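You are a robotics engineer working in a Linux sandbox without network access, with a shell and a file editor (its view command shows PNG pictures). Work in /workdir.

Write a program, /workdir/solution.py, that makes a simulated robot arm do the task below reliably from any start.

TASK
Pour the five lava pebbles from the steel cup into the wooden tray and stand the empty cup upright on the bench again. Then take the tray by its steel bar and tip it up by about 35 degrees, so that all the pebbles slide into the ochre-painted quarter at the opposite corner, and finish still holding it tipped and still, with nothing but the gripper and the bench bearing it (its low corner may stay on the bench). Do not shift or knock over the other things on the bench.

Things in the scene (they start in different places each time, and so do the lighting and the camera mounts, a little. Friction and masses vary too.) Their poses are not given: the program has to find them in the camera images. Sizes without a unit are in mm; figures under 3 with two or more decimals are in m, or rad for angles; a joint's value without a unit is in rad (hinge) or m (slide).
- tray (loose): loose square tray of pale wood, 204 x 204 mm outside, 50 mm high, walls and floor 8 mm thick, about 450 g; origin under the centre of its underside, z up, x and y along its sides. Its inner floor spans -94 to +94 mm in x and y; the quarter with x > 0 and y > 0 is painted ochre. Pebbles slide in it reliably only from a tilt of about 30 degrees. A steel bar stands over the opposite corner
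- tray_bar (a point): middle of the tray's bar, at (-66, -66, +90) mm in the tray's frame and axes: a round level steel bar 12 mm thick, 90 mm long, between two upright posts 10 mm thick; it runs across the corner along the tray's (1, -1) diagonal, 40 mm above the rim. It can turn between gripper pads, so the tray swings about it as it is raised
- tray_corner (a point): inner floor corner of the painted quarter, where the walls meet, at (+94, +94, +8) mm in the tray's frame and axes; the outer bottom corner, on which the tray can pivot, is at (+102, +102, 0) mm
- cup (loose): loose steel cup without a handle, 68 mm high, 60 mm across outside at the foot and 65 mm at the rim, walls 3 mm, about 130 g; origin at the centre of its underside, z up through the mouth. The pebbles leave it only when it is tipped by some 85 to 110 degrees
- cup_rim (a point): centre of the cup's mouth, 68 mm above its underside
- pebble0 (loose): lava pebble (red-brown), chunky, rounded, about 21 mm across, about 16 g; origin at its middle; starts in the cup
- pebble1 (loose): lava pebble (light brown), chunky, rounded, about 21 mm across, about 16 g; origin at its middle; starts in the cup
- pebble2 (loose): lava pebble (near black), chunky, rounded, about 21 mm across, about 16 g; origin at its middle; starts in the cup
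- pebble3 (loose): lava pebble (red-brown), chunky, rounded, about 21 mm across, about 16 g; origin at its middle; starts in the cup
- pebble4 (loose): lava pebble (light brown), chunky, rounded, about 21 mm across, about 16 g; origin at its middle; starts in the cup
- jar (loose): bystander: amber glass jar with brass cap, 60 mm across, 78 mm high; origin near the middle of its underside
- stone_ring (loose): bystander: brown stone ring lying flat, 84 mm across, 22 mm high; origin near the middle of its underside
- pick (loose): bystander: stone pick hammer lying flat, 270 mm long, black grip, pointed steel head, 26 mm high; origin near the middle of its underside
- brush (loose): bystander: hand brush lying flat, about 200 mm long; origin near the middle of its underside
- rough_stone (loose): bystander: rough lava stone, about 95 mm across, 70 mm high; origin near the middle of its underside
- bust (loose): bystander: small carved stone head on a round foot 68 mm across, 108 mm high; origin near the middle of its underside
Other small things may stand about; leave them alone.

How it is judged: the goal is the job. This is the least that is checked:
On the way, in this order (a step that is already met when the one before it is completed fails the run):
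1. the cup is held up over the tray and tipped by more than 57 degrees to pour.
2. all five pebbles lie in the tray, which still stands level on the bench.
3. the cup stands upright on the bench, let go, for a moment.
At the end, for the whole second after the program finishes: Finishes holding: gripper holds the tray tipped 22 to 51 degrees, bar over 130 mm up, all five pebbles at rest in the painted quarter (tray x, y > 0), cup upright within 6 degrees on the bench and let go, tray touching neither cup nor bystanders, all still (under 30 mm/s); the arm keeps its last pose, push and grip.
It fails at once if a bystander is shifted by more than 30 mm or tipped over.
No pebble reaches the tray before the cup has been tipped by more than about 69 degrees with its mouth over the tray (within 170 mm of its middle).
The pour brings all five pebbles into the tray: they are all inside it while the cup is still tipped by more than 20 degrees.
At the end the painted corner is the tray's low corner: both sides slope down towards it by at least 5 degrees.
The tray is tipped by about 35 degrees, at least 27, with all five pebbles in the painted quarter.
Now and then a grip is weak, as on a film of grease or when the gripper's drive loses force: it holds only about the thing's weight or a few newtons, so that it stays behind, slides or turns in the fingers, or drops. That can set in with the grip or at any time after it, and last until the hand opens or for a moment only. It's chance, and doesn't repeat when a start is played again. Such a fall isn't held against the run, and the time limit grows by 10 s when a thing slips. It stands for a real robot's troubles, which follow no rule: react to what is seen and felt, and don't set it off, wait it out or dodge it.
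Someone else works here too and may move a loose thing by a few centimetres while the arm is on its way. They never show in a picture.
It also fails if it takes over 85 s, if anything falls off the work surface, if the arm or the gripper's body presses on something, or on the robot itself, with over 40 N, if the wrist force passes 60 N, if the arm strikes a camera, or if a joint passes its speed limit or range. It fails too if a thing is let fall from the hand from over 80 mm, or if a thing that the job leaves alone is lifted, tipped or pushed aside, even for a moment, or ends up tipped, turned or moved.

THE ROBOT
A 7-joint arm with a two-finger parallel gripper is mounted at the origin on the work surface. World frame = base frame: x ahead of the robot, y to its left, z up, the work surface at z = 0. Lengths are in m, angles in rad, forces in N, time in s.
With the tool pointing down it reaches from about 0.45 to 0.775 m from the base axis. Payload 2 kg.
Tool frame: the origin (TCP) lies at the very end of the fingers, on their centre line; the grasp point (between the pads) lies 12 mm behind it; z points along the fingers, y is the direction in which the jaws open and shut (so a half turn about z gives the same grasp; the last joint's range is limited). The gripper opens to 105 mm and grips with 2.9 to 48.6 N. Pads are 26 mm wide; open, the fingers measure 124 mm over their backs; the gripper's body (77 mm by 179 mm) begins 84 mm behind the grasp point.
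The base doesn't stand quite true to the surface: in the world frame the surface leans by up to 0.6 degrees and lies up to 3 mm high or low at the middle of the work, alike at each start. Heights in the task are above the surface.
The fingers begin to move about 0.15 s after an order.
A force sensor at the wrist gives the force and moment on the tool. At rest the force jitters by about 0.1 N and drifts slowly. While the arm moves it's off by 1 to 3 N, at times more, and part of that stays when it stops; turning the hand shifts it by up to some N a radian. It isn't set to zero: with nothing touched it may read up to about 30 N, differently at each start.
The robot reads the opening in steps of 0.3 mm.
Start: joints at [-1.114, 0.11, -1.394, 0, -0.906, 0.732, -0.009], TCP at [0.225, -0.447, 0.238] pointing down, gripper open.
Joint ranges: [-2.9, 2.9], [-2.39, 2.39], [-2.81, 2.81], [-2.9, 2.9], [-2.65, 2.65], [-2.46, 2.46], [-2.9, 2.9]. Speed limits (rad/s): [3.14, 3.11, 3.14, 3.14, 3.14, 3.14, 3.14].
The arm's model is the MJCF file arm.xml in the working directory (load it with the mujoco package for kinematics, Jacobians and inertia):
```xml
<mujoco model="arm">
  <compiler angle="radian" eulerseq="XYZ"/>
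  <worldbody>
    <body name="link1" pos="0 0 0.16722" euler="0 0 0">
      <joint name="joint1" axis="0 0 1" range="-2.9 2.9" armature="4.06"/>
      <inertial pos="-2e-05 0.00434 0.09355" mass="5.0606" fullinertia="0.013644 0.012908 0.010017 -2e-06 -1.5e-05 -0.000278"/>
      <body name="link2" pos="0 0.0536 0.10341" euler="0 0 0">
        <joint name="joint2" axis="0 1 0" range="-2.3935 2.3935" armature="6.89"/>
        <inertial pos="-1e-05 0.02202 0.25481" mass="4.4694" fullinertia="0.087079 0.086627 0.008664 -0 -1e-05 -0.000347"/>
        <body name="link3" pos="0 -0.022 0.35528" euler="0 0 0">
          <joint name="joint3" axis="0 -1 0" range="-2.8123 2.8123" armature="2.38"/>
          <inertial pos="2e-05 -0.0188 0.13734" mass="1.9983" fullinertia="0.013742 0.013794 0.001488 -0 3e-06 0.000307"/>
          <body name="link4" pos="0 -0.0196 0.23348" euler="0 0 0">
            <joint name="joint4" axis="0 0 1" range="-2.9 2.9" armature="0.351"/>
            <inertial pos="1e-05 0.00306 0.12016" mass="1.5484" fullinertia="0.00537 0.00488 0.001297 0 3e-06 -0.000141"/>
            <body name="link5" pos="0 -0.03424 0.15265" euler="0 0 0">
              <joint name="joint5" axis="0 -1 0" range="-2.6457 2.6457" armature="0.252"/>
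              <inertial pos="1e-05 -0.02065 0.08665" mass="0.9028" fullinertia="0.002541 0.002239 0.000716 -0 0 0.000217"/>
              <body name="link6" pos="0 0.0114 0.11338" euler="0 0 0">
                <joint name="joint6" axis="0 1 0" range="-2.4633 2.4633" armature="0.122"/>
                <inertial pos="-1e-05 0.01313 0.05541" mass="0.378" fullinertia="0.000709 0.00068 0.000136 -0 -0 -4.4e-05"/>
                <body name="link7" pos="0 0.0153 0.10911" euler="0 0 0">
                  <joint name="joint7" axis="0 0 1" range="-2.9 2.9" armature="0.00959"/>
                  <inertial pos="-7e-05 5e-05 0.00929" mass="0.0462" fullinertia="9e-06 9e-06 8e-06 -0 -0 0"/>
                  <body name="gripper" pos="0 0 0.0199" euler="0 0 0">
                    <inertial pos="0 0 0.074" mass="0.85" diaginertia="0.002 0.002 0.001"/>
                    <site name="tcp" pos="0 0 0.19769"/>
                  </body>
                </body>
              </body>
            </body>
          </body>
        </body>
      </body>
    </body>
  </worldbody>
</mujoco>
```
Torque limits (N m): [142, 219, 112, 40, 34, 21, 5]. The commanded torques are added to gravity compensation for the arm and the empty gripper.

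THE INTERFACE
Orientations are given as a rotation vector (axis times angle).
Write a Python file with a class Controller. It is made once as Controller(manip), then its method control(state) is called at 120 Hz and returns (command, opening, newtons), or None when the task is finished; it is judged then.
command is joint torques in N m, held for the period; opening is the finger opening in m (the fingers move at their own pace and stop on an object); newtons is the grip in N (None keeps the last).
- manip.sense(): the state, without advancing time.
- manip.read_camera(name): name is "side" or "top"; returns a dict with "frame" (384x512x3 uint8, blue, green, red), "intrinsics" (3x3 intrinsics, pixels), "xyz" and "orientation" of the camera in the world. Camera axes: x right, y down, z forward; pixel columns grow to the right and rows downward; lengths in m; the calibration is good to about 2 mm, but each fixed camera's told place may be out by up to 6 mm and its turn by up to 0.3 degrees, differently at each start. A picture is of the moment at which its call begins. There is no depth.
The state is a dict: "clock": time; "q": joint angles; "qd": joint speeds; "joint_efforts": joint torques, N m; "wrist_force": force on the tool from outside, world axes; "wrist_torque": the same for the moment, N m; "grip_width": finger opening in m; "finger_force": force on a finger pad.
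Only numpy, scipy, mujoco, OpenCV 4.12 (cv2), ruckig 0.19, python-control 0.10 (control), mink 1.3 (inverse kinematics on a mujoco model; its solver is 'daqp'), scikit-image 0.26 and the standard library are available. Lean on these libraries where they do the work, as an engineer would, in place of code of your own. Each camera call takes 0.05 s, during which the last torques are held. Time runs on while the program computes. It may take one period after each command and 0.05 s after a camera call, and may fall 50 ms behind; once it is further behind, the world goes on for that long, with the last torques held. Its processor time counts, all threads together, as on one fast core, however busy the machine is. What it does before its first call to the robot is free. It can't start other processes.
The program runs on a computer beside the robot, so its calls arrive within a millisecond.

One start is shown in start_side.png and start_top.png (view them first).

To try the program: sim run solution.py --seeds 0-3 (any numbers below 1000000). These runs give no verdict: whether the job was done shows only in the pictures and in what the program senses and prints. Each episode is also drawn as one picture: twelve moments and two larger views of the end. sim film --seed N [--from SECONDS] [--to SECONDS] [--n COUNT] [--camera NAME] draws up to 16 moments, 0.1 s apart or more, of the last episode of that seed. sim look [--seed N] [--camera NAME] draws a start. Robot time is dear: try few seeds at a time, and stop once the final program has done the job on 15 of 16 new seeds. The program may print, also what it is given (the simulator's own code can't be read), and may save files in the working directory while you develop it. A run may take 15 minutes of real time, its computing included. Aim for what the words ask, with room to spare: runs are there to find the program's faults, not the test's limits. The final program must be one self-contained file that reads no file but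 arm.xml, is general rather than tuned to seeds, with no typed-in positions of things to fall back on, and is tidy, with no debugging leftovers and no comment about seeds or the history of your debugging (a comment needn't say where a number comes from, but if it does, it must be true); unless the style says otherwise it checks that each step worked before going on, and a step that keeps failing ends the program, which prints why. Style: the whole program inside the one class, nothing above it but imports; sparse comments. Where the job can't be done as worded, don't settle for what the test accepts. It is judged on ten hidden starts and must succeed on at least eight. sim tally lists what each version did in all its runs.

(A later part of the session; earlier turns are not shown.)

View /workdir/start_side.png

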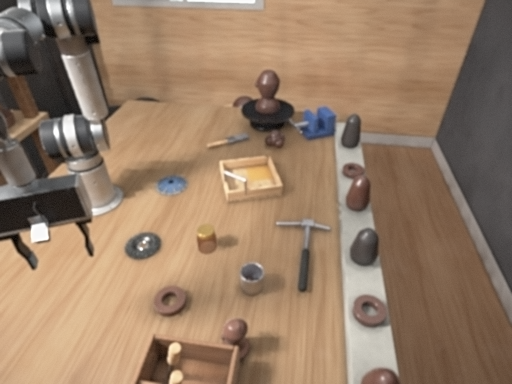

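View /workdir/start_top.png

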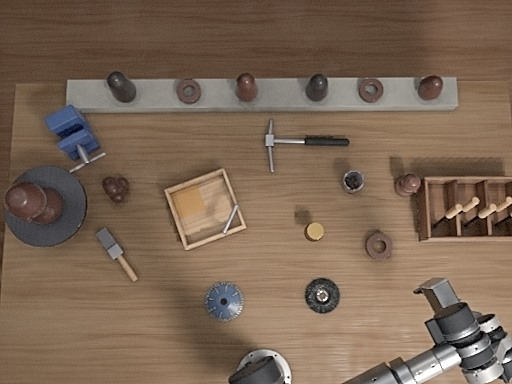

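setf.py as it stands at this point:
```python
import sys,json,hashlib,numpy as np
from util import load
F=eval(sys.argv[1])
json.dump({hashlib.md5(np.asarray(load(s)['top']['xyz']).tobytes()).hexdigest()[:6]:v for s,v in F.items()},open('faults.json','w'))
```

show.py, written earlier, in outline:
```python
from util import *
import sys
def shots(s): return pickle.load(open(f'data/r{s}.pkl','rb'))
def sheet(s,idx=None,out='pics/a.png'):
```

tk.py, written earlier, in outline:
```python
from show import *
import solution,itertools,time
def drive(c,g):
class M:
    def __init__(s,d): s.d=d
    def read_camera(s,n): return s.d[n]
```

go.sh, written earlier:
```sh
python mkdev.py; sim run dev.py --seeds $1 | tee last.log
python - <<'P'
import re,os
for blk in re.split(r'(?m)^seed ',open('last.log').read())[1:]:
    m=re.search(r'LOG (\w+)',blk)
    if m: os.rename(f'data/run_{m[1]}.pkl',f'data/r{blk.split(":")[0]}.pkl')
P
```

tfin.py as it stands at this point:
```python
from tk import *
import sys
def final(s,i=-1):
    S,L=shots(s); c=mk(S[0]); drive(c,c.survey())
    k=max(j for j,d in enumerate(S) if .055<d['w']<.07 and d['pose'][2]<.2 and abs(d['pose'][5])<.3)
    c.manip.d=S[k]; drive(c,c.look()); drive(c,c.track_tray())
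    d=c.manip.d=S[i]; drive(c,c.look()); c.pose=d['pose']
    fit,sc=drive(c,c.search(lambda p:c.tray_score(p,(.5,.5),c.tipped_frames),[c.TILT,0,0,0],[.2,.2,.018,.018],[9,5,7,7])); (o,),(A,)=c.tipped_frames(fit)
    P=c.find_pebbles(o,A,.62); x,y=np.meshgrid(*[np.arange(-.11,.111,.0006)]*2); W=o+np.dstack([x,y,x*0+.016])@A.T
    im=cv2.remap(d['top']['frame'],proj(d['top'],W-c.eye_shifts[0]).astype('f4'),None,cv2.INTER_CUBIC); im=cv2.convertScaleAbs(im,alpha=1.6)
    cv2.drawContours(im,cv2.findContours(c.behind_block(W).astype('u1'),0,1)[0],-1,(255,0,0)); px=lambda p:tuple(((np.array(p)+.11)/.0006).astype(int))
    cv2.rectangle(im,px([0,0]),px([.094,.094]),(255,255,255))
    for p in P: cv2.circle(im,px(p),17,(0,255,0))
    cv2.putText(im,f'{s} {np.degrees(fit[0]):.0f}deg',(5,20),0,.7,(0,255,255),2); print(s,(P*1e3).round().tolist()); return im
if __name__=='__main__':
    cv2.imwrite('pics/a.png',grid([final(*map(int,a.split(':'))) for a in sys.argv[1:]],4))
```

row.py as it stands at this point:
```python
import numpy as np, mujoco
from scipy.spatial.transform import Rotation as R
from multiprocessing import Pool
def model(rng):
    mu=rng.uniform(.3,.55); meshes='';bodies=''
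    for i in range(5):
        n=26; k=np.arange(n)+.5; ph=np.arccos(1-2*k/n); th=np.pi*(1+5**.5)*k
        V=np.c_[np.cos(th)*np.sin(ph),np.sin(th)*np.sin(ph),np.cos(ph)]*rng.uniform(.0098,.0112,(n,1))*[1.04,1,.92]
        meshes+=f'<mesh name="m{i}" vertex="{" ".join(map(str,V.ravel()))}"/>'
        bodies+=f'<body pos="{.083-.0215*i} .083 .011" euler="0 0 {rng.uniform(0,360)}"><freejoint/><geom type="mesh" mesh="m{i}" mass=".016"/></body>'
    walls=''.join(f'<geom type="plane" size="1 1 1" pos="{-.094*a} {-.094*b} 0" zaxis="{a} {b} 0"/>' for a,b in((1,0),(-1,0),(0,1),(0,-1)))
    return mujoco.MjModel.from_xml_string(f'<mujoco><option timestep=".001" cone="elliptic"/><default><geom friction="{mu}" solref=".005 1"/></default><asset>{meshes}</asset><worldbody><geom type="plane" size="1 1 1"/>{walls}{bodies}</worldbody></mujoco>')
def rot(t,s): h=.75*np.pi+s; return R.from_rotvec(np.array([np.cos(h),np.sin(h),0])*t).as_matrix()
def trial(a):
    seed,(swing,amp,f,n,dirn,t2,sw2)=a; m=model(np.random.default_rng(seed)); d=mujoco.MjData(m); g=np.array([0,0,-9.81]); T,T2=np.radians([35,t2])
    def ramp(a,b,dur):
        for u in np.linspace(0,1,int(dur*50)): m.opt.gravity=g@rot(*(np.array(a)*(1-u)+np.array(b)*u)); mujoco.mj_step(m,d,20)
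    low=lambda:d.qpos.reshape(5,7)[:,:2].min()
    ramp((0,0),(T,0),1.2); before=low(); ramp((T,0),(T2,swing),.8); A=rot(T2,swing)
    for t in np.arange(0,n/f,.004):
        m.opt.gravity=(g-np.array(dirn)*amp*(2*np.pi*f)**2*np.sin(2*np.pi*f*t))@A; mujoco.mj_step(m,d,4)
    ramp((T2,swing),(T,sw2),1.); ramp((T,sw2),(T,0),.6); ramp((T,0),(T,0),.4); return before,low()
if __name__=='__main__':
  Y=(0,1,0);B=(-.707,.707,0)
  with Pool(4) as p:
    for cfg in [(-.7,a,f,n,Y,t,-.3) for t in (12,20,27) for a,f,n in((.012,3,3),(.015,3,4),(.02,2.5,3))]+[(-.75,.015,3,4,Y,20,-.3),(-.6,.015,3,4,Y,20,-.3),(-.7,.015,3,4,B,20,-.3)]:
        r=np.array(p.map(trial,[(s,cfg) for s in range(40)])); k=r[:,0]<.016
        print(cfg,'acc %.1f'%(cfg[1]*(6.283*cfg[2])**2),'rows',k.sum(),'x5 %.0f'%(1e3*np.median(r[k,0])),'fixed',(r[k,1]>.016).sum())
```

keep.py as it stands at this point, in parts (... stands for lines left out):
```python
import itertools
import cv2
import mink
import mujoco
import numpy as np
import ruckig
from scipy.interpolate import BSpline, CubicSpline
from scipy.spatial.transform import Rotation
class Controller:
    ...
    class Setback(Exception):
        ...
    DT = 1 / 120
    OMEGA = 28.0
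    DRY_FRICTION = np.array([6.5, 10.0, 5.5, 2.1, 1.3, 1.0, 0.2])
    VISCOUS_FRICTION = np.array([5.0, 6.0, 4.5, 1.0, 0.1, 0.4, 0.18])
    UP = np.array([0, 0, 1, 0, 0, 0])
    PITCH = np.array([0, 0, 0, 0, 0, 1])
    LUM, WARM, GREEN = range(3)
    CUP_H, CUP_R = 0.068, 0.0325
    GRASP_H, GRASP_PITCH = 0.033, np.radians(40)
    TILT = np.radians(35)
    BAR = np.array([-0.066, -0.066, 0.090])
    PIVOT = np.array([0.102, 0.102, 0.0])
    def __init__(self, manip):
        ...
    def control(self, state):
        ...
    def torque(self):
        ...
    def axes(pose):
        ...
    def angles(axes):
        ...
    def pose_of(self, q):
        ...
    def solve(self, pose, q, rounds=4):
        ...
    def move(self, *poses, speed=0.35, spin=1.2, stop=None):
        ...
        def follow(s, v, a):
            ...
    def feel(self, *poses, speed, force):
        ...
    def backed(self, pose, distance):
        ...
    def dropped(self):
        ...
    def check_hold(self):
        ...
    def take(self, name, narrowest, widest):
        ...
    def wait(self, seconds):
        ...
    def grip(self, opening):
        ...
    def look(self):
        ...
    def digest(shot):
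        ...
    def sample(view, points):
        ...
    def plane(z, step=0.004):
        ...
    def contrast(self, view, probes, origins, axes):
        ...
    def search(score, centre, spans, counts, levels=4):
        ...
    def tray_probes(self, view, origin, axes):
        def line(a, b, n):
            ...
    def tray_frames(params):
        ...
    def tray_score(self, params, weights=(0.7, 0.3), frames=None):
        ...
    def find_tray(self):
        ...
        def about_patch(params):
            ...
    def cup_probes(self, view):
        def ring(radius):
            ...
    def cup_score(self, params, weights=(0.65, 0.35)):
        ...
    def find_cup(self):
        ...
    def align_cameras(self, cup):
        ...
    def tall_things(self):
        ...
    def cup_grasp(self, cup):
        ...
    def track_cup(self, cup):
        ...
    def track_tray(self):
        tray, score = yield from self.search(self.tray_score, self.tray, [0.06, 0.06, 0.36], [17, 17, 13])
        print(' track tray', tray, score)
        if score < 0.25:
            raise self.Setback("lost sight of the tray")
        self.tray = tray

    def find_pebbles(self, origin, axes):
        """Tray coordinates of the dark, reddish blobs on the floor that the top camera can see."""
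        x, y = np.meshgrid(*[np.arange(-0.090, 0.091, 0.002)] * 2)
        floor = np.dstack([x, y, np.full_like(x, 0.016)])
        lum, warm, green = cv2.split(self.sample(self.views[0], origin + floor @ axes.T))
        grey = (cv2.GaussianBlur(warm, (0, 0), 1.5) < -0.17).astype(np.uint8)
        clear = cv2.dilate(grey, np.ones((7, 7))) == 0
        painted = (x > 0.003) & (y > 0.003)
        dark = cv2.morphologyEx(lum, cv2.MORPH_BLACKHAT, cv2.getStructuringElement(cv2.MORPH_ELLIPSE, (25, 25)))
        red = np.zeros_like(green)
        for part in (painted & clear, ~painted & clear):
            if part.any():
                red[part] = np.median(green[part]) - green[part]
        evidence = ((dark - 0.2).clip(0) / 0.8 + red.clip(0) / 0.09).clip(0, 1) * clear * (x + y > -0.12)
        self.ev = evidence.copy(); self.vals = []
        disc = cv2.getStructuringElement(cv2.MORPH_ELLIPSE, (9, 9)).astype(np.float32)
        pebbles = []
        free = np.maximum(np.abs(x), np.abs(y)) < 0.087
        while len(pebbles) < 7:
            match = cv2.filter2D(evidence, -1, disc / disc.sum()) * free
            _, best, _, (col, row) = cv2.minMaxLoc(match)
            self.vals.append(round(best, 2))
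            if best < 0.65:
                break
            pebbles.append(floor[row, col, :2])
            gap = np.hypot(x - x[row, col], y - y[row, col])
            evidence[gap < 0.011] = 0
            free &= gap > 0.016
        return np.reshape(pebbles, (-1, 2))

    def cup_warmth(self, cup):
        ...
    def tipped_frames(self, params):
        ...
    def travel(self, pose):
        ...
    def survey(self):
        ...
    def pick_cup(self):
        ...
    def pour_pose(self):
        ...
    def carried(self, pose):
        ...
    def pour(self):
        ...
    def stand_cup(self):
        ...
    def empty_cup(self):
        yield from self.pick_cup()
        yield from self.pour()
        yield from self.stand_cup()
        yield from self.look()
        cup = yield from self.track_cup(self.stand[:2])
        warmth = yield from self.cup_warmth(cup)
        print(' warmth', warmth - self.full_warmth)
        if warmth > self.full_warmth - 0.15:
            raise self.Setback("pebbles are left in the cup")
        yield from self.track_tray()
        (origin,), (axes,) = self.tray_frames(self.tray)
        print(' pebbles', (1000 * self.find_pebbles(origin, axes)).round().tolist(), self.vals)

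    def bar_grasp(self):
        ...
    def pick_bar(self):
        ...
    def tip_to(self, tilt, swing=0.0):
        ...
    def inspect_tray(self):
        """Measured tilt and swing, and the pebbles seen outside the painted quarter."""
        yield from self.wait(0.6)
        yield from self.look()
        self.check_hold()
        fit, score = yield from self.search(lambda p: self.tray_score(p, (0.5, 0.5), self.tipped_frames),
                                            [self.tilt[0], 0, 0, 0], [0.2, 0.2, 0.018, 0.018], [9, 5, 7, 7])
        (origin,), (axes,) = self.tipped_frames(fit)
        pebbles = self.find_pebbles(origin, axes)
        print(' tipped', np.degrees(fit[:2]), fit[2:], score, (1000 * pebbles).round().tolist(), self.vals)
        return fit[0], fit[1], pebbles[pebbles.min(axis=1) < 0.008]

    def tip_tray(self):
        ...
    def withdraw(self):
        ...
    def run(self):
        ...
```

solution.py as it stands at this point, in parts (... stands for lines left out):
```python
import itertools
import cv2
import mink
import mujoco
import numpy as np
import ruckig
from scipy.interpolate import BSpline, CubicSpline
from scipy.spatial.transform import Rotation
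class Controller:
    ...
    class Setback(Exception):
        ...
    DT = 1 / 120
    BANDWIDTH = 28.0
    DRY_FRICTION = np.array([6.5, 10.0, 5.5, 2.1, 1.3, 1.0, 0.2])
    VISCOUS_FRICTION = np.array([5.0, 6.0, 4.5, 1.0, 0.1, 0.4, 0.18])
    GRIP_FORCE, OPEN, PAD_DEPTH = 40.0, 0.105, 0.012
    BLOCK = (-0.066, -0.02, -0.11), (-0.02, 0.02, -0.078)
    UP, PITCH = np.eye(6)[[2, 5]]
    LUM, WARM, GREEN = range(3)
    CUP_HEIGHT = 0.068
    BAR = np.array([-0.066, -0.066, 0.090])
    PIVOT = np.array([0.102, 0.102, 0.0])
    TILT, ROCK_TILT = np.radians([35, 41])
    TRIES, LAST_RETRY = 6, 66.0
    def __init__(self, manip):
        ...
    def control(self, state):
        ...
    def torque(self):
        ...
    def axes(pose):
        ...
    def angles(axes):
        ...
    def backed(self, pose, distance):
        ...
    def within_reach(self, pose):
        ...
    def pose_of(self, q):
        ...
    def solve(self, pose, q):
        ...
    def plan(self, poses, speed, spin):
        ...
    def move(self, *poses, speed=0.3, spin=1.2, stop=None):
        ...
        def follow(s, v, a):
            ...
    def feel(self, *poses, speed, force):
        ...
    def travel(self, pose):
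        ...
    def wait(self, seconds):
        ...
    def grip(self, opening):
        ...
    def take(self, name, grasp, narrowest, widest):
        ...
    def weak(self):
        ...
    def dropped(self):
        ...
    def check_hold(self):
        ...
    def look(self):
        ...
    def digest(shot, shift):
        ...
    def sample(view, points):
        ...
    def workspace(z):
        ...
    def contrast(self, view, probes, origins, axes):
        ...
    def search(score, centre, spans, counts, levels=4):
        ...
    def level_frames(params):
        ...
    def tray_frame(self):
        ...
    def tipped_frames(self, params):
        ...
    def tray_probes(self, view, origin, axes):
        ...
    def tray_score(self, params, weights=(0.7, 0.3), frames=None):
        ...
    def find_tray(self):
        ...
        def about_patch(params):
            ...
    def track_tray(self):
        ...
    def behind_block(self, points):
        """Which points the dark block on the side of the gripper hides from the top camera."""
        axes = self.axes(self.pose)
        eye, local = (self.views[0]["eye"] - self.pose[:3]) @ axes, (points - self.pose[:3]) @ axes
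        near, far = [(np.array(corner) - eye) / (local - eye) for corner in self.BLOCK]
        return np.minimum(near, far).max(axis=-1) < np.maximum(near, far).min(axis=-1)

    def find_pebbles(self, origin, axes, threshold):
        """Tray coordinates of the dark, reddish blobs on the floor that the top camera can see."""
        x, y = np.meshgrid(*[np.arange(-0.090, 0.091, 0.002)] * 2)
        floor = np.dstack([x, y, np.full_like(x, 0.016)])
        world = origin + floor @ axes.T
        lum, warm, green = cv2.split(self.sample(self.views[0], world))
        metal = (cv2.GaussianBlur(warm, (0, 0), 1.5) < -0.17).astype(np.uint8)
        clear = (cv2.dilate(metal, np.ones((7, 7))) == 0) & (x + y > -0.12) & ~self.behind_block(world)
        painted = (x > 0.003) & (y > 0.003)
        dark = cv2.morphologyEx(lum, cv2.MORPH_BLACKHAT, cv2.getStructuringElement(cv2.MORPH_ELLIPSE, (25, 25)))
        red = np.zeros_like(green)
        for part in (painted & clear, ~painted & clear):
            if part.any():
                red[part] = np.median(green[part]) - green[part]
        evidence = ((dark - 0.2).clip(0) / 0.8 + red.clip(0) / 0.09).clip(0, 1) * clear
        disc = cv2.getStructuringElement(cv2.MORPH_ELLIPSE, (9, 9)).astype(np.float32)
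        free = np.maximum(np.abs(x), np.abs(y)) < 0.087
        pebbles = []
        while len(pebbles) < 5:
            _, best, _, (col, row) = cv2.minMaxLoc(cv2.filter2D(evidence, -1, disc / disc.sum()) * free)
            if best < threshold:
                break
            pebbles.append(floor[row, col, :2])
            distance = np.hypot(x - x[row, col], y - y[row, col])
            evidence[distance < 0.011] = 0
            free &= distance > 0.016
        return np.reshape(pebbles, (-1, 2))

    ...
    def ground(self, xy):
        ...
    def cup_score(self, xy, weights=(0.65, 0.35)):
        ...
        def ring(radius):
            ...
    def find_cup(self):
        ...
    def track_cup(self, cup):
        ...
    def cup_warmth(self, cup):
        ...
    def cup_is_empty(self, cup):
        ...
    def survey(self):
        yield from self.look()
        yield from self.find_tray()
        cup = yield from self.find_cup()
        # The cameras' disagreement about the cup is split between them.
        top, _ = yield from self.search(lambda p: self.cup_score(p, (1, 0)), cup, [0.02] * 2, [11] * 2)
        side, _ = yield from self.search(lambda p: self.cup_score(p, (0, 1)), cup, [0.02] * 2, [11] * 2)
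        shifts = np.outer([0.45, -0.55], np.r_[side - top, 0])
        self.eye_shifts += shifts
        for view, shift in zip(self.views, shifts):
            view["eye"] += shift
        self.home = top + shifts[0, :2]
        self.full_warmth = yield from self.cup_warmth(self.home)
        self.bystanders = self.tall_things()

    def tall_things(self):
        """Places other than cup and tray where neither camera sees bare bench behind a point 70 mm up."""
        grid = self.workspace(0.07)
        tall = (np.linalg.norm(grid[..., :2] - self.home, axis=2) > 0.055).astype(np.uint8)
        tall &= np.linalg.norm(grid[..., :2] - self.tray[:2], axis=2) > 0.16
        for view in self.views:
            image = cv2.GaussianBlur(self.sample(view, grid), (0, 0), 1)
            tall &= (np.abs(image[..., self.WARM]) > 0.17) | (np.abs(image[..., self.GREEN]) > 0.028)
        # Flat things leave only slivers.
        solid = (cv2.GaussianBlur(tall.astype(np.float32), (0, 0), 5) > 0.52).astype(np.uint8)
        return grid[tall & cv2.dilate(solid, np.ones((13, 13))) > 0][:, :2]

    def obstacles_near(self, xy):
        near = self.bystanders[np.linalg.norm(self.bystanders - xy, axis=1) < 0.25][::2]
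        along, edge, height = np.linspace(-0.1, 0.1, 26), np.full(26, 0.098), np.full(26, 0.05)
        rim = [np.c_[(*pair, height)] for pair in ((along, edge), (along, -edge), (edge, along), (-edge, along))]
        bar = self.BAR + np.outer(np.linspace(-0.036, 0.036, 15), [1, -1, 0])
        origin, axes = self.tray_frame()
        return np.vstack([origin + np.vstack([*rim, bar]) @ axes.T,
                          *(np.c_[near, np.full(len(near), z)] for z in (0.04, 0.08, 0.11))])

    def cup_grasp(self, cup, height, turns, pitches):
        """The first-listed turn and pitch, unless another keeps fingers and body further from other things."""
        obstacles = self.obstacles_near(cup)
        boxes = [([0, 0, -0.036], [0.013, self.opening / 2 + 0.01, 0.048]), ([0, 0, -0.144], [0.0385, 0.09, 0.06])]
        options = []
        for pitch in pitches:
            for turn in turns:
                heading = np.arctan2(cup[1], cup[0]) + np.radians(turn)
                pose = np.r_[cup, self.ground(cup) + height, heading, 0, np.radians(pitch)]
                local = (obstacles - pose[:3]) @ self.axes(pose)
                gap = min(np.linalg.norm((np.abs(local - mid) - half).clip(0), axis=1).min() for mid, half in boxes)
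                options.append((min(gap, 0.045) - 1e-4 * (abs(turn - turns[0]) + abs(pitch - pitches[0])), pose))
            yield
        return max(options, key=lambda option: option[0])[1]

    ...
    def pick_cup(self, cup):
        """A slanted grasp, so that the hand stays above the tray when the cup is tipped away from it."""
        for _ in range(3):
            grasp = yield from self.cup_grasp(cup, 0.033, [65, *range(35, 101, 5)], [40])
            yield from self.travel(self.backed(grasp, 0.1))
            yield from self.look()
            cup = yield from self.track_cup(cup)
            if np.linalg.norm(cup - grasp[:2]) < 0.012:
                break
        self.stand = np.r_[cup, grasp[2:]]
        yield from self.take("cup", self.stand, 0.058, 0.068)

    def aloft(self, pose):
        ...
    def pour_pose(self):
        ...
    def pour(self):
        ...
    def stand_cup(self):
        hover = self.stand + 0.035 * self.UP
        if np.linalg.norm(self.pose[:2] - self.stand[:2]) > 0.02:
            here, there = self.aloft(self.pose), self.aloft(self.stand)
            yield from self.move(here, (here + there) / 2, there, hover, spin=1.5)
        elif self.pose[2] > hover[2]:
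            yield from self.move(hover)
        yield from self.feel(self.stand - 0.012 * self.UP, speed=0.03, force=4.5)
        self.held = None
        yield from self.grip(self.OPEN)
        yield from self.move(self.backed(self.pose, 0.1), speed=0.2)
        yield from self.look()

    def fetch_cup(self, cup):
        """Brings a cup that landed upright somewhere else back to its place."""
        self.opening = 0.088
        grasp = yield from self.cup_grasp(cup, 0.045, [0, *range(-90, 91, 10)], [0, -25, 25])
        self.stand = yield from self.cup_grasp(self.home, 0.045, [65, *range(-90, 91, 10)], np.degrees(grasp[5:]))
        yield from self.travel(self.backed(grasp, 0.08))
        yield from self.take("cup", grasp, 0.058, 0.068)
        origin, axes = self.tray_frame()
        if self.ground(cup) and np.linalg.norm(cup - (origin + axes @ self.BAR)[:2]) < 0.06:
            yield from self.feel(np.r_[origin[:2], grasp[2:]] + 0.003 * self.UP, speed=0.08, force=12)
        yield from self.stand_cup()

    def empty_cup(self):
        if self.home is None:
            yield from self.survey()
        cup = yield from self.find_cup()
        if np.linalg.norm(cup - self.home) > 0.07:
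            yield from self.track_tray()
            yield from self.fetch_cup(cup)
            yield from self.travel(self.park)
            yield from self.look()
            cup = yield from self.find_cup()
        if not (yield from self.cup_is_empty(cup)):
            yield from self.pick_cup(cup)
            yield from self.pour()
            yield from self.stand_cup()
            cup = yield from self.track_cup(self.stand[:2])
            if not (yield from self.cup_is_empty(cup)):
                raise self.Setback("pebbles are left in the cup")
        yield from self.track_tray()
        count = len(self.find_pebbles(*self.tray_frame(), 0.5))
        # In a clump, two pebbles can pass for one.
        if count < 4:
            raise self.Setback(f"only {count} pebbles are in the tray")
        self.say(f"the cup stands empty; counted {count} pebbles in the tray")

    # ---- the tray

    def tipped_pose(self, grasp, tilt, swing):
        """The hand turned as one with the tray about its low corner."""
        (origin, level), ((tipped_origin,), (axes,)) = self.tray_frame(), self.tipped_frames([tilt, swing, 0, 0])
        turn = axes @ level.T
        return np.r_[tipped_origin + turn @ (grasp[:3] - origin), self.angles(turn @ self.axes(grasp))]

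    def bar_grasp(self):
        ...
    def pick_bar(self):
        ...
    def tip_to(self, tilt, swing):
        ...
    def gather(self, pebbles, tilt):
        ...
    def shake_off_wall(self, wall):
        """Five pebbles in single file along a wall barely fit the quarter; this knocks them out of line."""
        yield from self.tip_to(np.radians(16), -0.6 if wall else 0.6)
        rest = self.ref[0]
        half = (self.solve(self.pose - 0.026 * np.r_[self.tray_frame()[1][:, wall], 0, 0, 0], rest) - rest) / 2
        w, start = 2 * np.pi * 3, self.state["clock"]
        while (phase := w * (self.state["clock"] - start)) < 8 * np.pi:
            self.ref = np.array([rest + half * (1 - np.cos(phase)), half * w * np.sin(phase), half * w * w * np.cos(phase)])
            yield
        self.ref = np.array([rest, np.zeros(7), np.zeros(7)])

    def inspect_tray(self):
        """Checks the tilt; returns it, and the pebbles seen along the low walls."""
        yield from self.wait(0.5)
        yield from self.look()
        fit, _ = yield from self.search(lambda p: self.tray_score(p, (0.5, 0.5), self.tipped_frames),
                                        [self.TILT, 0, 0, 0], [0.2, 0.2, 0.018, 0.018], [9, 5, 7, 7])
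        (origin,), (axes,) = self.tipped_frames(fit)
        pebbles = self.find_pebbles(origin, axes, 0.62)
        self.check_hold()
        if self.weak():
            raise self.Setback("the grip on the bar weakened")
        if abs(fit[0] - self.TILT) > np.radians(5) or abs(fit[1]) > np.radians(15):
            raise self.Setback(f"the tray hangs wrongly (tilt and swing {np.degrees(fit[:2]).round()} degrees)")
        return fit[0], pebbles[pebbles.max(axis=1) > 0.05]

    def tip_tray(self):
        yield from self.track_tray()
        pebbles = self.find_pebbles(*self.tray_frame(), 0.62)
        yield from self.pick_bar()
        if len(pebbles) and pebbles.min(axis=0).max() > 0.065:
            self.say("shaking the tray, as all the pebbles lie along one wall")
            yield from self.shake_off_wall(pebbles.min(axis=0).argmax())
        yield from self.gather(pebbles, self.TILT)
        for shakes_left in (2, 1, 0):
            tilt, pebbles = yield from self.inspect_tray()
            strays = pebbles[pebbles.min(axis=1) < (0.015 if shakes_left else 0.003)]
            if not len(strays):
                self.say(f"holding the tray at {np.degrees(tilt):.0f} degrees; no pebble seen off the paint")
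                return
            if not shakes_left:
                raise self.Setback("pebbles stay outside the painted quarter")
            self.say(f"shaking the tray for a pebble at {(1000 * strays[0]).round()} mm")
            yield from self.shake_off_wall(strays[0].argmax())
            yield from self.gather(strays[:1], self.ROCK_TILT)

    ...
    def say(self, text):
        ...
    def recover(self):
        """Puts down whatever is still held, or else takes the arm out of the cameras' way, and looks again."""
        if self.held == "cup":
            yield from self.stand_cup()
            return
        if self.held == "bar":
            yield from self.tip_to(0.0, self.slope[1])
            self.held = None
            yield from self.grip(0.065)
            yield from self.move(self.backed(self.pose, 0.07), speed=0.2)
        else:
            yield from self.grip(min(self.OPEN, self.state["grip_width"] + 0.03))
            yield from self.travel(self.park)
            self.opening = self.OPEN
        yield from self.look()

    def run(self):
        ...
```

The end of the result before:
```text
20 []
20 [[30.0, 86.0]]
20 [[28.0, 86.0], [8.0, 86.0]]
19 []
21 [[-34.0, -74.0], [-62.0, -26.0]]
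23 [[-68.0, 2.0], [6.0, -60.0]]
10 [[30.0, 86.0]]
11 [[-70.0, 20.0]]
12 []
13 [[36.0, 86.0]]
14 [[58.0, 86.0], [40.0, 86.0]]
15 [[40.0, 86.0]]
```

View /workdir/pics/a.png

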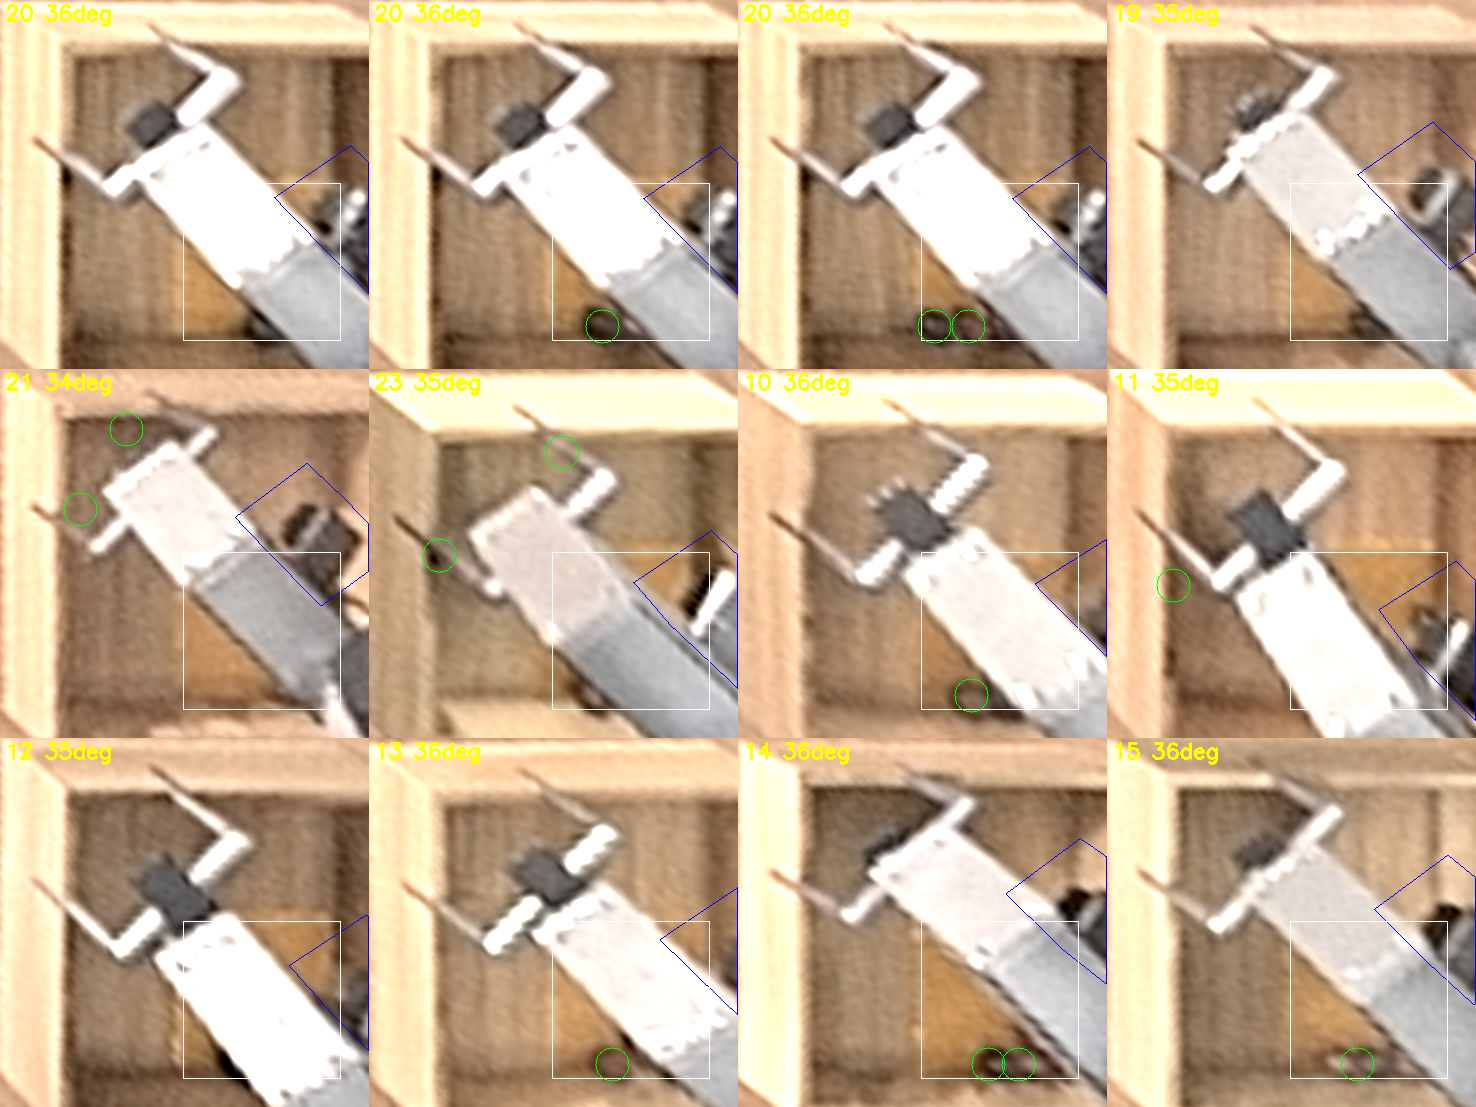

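```bash
cd /workdir; sed -i 's/BLOCK = .*/BLOCK = (-0.064, -0.016, -0.11), (-0.02, 0.016, -0.088)/' solution.py; python tfin.py 20:-3 19 21 14 >/dev/null; cp pics/a.png pics/c.png
python setf.py "{18:('cup',.9,'drop')}"; sh go.sh 18 | grep -v drawn; sh go.sh 23 | grep -v drawn; python tfin.py 18 23; python -c "
import cv2,numpy as np; cv2.imwrite('pics/a.png',np.vstack([cv2.imread('pics/c.png'),cv2.imread('pics/a.png')]))"
```

View /workdir/pics/a.png

```text
seed 18: ran (62.97 s)
  peaks (forces smoothed over 0.04 s; joint_speed as a share of its limit): {'wrist_N': 20.23, 'joint_speed': 0.51}; upsets: ['tray was moved 35 mm at 14.6 s']
  printed:
      7.3 s: the grip on the cup weakened; trying again
      7.7 s: the cup slipped out of the fingers; trying again
     44.2 s: only 3 pebbles are in the tray; trying again
     47.8 s: only 3 pebbles are in the tray; trying again
     49.0 s: only 3 pebbles are in the tray; trying again
     50.2 s: the cup stands empty; counted 4 pebbles in the tray
     55.2 s: shaking the tray, as all the pebbles lie along one wall
     61.7 s: holding the tray at 33 degrees; no pebble seen off the paint
    LOG a10482
1 run
seed 23: ran (49.37 s)
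  peaks (forces smoothed over 0.04 s; joint_speed as a share of its limit): {'wrist_N': 11.94, 'joint_speed': 0.57}; upsets: ['tray was moved 27 mm at 7.4 s']
  printed:
     21.4 s: the cup stands empty; counted 5 pebbles in the tray
     26.1 s: shaking the tray, as all the pebbles lie along one wall
     32.6 s: shaking the tray for a pebble at [82.  4.] mm
     39.8 s: shaking the tray for a pebble at [ 6. 86.] mm
     48.1 s: holding the tray at 34 degrees; no pebble seen off the paint
    LOG 71bf39
1 run
18 []
23 [[2.0, -66.0], [-68.0, 0.0]]
```

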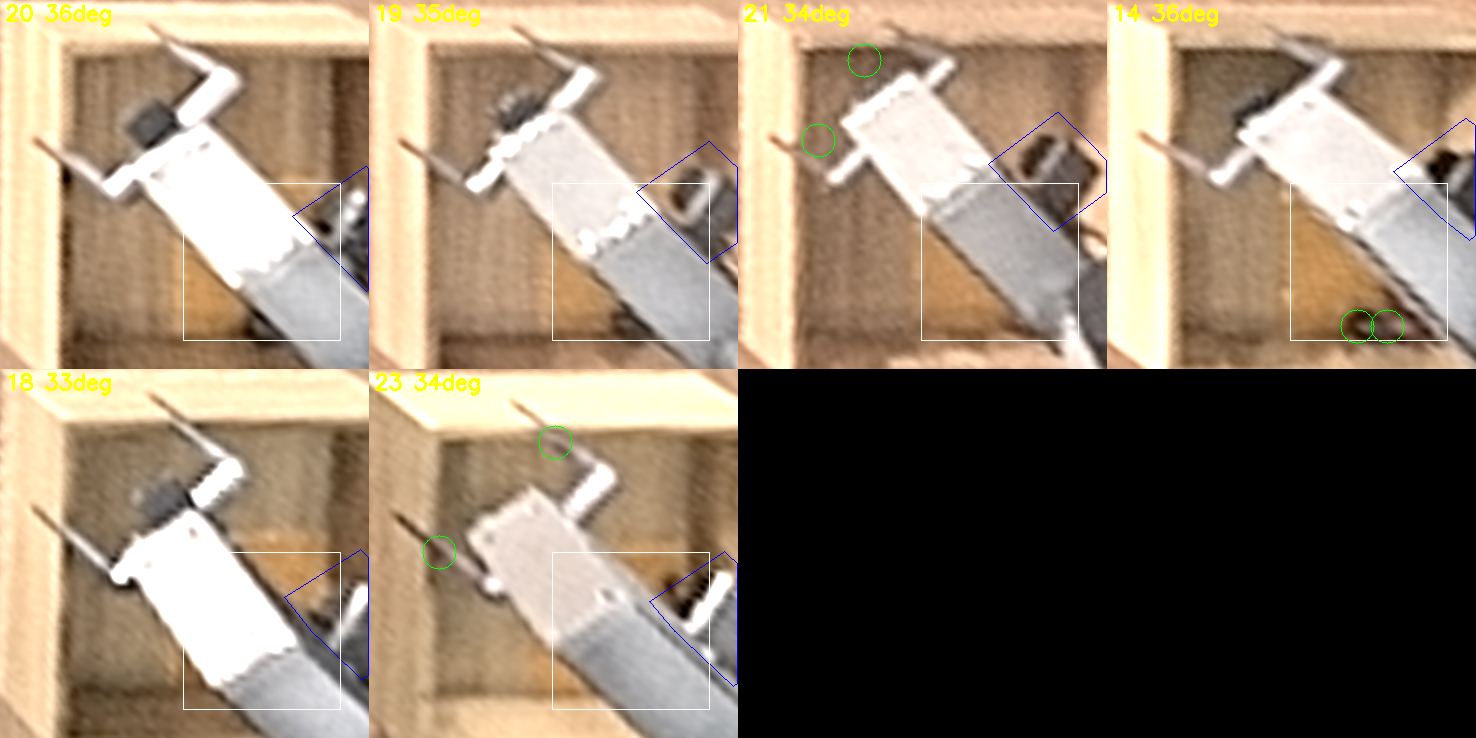

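```bash
cd /workdir; python - <<'E'
from show import *
ims=[]
for s,idx in((18,(-6,-5,-3,-2,-1)),(23,(-5,-4,-3,-2,-1))):
  S,L=shots(s)
  for i in idx:
    d=S[i];u=proj(d['top'],[.58,.21,0]).astype(int); ims.append(cv2.resize(d['top']['frame'][u[1]-45:u[1]+45,u[0]-45:u[0]+45],None,fx=4.2,fy=4.2,interpolation=cv2.INTER_CUBIC))
cv2.imwrite('pics/a.png',grid(ims,5))
E
python - <<'E'
s=open('row.py').read()
s=s.replace("n=26;","n=NV;").replace("rng.uniform(.0098,.0112,(n,1))*[1.04,1,.92]","rng.uniform(.0098,.0104 if NV>30 else .011,(n,1))*[1.03,1,.95]").replace("mu=rng.uniform(.3,.55);","mu=rng.uniform(.25,.55); NV=rng.choice([26,42,80]);")
a=s.index("for cfg in"); b=s.index("\n",a)
s=s[:a]+"for cfg in [(sw,.013,3,n,D,t,sw2) for sw,sw2 in((-.6,-.4),(-.6,0),(-.4,0),(-.2,0),(0,0)) for t in (8,16) for n,D in((4,Y),(2,Y))]:"+s[b:]
s=s.replace("r[k,1]>.016).sum())","r[k,1]>.016).sum(),'>.03:',(r[k,1]>.03).sum())")
open('row.py','w').write(s)
E
python row.py
```

View /workdir/pics/a.png

```text
(-0.6, 0.013, 3, 4, (0, 1, 0), 8, -0.4) acc 4.6 rows 40 x5 4 fixed 38 >.03: 16
(-0.6, 0.013, 3, 2, (0, 1, 0), 8, -0.4) acc 4.6 rows 40 x5 4 fixed 34 >.03: 25
(-0.6, 0.013, 3, 4, (0, 1, 0), 16, -0.4) acc 4.6 rows 40 x5 4 fixed 32 >.03: 12
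(-0.6, 0.013, 3, 2, (0, 1, 0), 16, -0.4) acc 4.6 rows 40 x5 4 fixed 34 >.03: 26
(-0.6, 0.013, 3, 4, (0, 1, 0), 8, 0) acc 4.6 rows 40 x5 4 fixed 37 >.03: 16
(-0.6, 0.013, 3, 2, (0, 1, 0), 8, 0) acc 4.6 rows 40 x5 4 fixed 33 >.03: 25
(-0.6, 0.013, 3, 4, (0, 1, 0), 16, 0) acc 4.6 rows 40 x5 4 fixed 32 >.03: 12
(-0.6, 0.013, 3, 2, (0, 1, 0), 16, 0) acc 4.6 rows 40 x5 4 fixed 34 >.03: 25
(-0.4, 0.013, 3, 4, (0, 1, 0), 8, 0) acc 4.6 rows 40 x5 4 fixed 32 >.03: 24
(-0.4, 0.013, 3, 2, (0, 1, 0), 8, 0) acc 4.6 rows 40 x5 4 fixed 29 >.03: 21
(-0.4, 0.013, 3, 4, (0, 1, 0), 16, 0) acc 4.6 rows 40 x5 4 fixed 32 >.03: 20
(-0.4, 0.013, 3, 2, (0, 1, 0), 16, 0) acc 4.6 rows 40 x5 4 fixed 31 >.03: 20
(-0.2, 0.013, 3, 4, (0, 1, 0), 8, 0) acc 4.6 rows 40 x5 4 fixed 30 >.03: 24
(-0.2, 0.013, 3, 2, (0, 1, 0), 8, 0) acc 4.6 rows 40 x5 4 fixed 24 >.03: 18
(-0.2, 0.013, 3, 4, (0, 1, 0), 16, 0) acc 4.6 rows 40 x5 4 fixed 27 >.03: 20
(-0.2, 0.013, 3, 2, (0, 1, 0), 16, 0) acc 4.6 rows 40 x5 4 fixed 22 >.03: 11
(0, 0.013, 3, 4, (0, 1, 0), 8, 0) acc 4.6 rows 40 x5 4 fixed 24 >.03: 19
(0, 0.013, 3, 2, (0, 1, 0), 8, 0) acc 4.6 rows 40 x5 4 fixed 16 >.03: 9
(0, 0.013, 3, 4, (0, 1, 0), 16, 0) acc 4.6 rows 40 x5 4 fixed 19 >.03: 12
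(0, 0.013, 3, 2, (0, 1, 0), 16, 0) acc 4.6 rows 40 x5 4 fixed 14 >.03: 1
```

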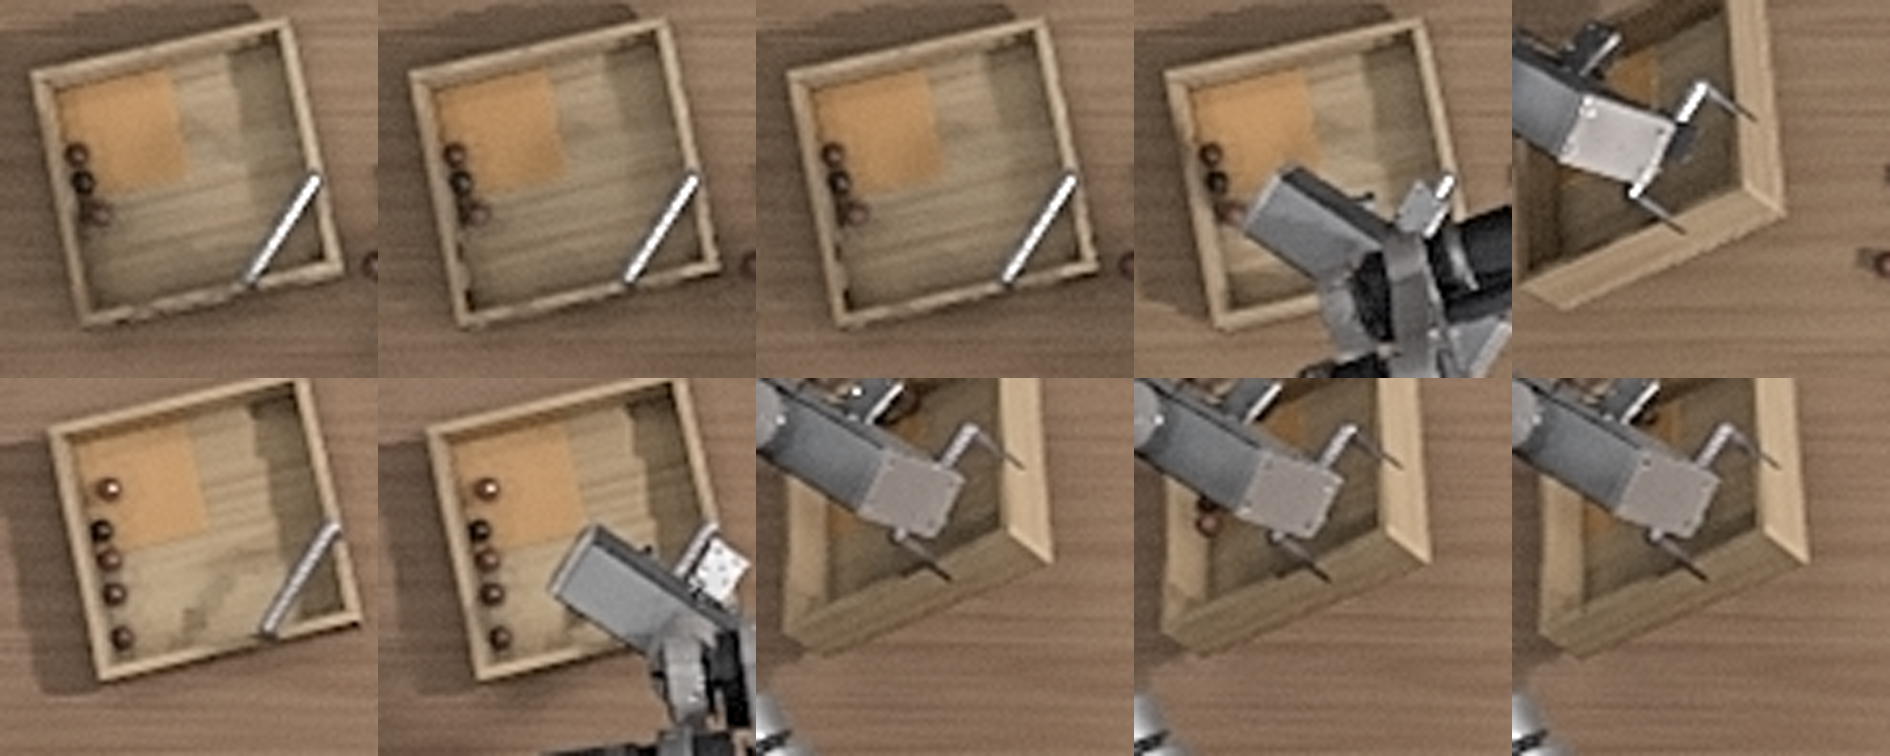

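```bash
cd /workdir; python - <<'E'
s=open('solution.py').read()
s=s.replace("< 8 * np.pi:","< 4 * np.pi:")
s=s.replace("def find_pebbles(self, origin, axes, threshold):","def find_pebbles(self, origin, axes):").replace("if best < threshold:","if best < 0.63:").replace("self.find_pebbles(origin, axes, 0.62)","self.find_pebbles(origin, axes)").replace("self.find_pebbles(*self.tray_frame(), 0.62)","self.find_pebbles(*self.tray_frame())")
s=s.replace('''        self.bystanders = self.tall_things()
''','''        self.bystanders = self.tall_things()
        self.old_spots = cv2.dilate(self.dark_spots(), np.ones((5, 5)))

    def dark_spots(self):
        """How much darker each pebble-sized patch of the bench is than most of a ring around it."""
        lum = cv2.blur(self.sample(self.views[0], self.workspace(0.01))[..., self.LUM], (3, 3))
        ring = [(5, 0), (4, 4), (0, 5), (-4, 4), (-5, 0), (-4, -4), (0, -5), (4, -4)]
        return np.sort([np.roll(lum, step, axis=(0, 1)) for step in ring], axis=0)[2] - lum

    def spilled_pebbles(self, cup):
        """Dark spots on the bench that were not there at the start."""
        xy, spots = self.workspace(0.01)[..., :2], self.dark_spots()
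        origin, axes = self.tray_frame()
        new = (spots > 0.25) & (self.old_spots < 0.15) & (spots == cv2.dilate(spots, np.ones((7, 7))))
        new &= np.abs((xy - origin[:2]) @ axes[:2, :2]).max(axis=-1) > 0.112
        return xy[new & (np.linalg.norm(xy - cup, axis=-1) > 0.05)]
''')
s=s.replace("def cup_grasp(self, cup, height, turns, pitches):","def free_grasp(self, xy, height, turns, pitches):").replace("self.cup_grasp(","self.free_grasp(")
s=s.replace("self.obstacles_near(cup)","self.obstacles_near(xy)").replace('''heading = np.arctan2(cup[1], cup[0]) + np.radians(turn)
                pose = np.r_[cup, self.ground(cup) + height''','''heading = np.arctan2(xy[1], xy[0]) + np.radians(turn)
                pose = np.r_[xy, self.ground(xy) + height''')
a=s.index("    def empty_cup(self):"); b=s.index("    # ---- the tray\n")
s=s[:a]+'''    def return_pebble(self, pebble, cup):
        self.opening = 0.045
        grasp = yield from self.free_grasp(pebble, 0.017, [0, *range(-90, 91, 15)], [0])
        yield from self.travel(self.backed(grasp, 0.06))
        yield from self.take("pebble", grasp, 0.014, 0.028)
        yield from self.travel(np.r_[cup, self.CUP_HEIGHT + 0.016, grasp[3:]])
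        self.held = None
        yield from self.grip(0.034)

    def tidy_up(self):
        """After a mishap, gets the cup back to its place and spilled pebbles back into it."""
        yield from self.track_tray()
        cup = yield from self.find_cup()
        spilled = self.spilled_pebbles(cup)
        if np.linalg.norm(cup - self.home) > 0.07:
            self.say("fetching the cup")
            yield from self.fetch_cup(cup)
        elif len(spilled):
            self.say(f"returning {len(spilled)} spilled pebbles to the cup")
            for pebble in spilled:
                yield from self.return_pebble(pebble, cup)
        else:
            return
        self.opening = self.OPEN
        yield from self.travel(self.park)
        yield from self.look()
        yield from self.tidy_up()

    def empty_cup(self):
        if self.home is None:
            yield from self.survey()
        elif np.allclose(self.pose, self.park):
            yield from self.tidy_up()
        cup = yield from self.find_cup()
        if not (yield from self.cup_is_empty(cup)):
            yield from self.pick_cup(cup)
            yield from self.pour()
            yield from self.stand_cup()
            cup = yield from self.track_cup(self.stand[:2])
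            if not (yield from self.cup_is_empty(cup)):
                raise self.Setback("pebbles are left in the cup")
        yield from self.track_tray()
        count = len(self.find_pebbles(*self.tray_frame()))
        # Five in a clump can look like four, which will do once the bench has been searched from the parked pose.
        if count < (4 if np.allclose(self.pose, self.park) else 5):
            raise self.Setback(f"counted only {count} pebbles in the tray")
        self.say(f"the cup stands empty; counted {count} pebbles in the tray")

'''+s[b:]
s=s.replace('''        else:
            yield from self.grip(min(''','''        else:
            self.held = None
            yield from self.grip(min(''')
open('solution.py','w').write(s)
E
sed -i 's/c.find_pebbles(o,A,.62)/c.find_pebbles(o,A)/' tfin.py
python - <<'E'
from tk import *
for s in (18,22,20,11):
    S,L=shots(s); c=mk(S[0]); drive(c,c.survey())
    for d in S[1:]:
        if not np.allclose(d['pose'],S[0]['pose']): continue
        c.manip.d=d; drive(c,c.look()); drive(c,c.track_tray())
        try: cup=drive(c,c.find_cup())
        except c.Setback: cup=np.zeros(2)
        P=c.spilled_pebbles(cup); sp=c.dark_spots(); xy=c.workspace(0)[...,:2]; o,A=c.tray_frame()
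        k=(c.old_spots<.15)&(abs((xy-o[:2])@A[:2,:2]).max(-1)>.112)&(np.linalg.norm(xy-cup,axis=-1)>.05)&(sp==cv2.dilate(sp,np.ones((7,7))))
        print(s,round(d['t'],1),cup,P.tolist(),np.sort(sp[k])[::-1][:5],len(c.find_pebbles(o,A)))
E
```

```text
18 11.4 [ 0.538 -0.002] [[0.5860000000000003, 0.044000000000000594]] [0.488 0.149 0.146 0.145 0.145] 0
18 24.6 [ 0.489 -0.141] [[0.5860000000000003, 0.0480000000000006], [0.7220000000000004, 0.1640000000000007]] [0.501 0.381 0.181 0.158 0.153] 0
18 47.2 [ 0.488 -0.14 ] [[0.5860000000000003, 0.0480000000000006], [0.7220000000000004, 0.1640000000000007]] [0.506 0.37  0.17  0.169 0.156] 3
18 48.4 [ 0.488 -0.14 ] [[0.5860000000000003, 0.0480000000000006], [0.7220000000000004, 0.1640000000000007]] [0.522 0.383 0.165 0.16  0.143] 3
18 49.6 [ 0.488 -0.139] [[0.5860000000000003, 0.0480000000000006], [0.7220000000000004, 0.1640000000000007]] [0.519 0.362 0.165 0.155 0.152] 4
22 16.9 [0. 0.] [] [0.14  0.137 0.123 0.123 0.119] 5
22 17.9 [0. 0.] [] [0.128 0.128 0.121 0.117 0.116] 4
22 18.9 [0. 0.] [] [0.127 0.119 0.118 0.118 0.118] 5
22 19.9 [0. 0.] [] [0.144 0.128 0.122 0.121 0.114] 4
20 13.3 [0.572 0.145] [[0.3820000000000001, 0.18800000000000072]] [0.354 0.187 0.17  0.145 0.141] 2
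20 28.1 [ 0.445 -0.205] [] [0.247 0.24  0.208 0.202 0.154] 1
11 32.1 [ 0.426 -0.113] [] [0.164 0.163 0.161 0.153 0.149] 5
```

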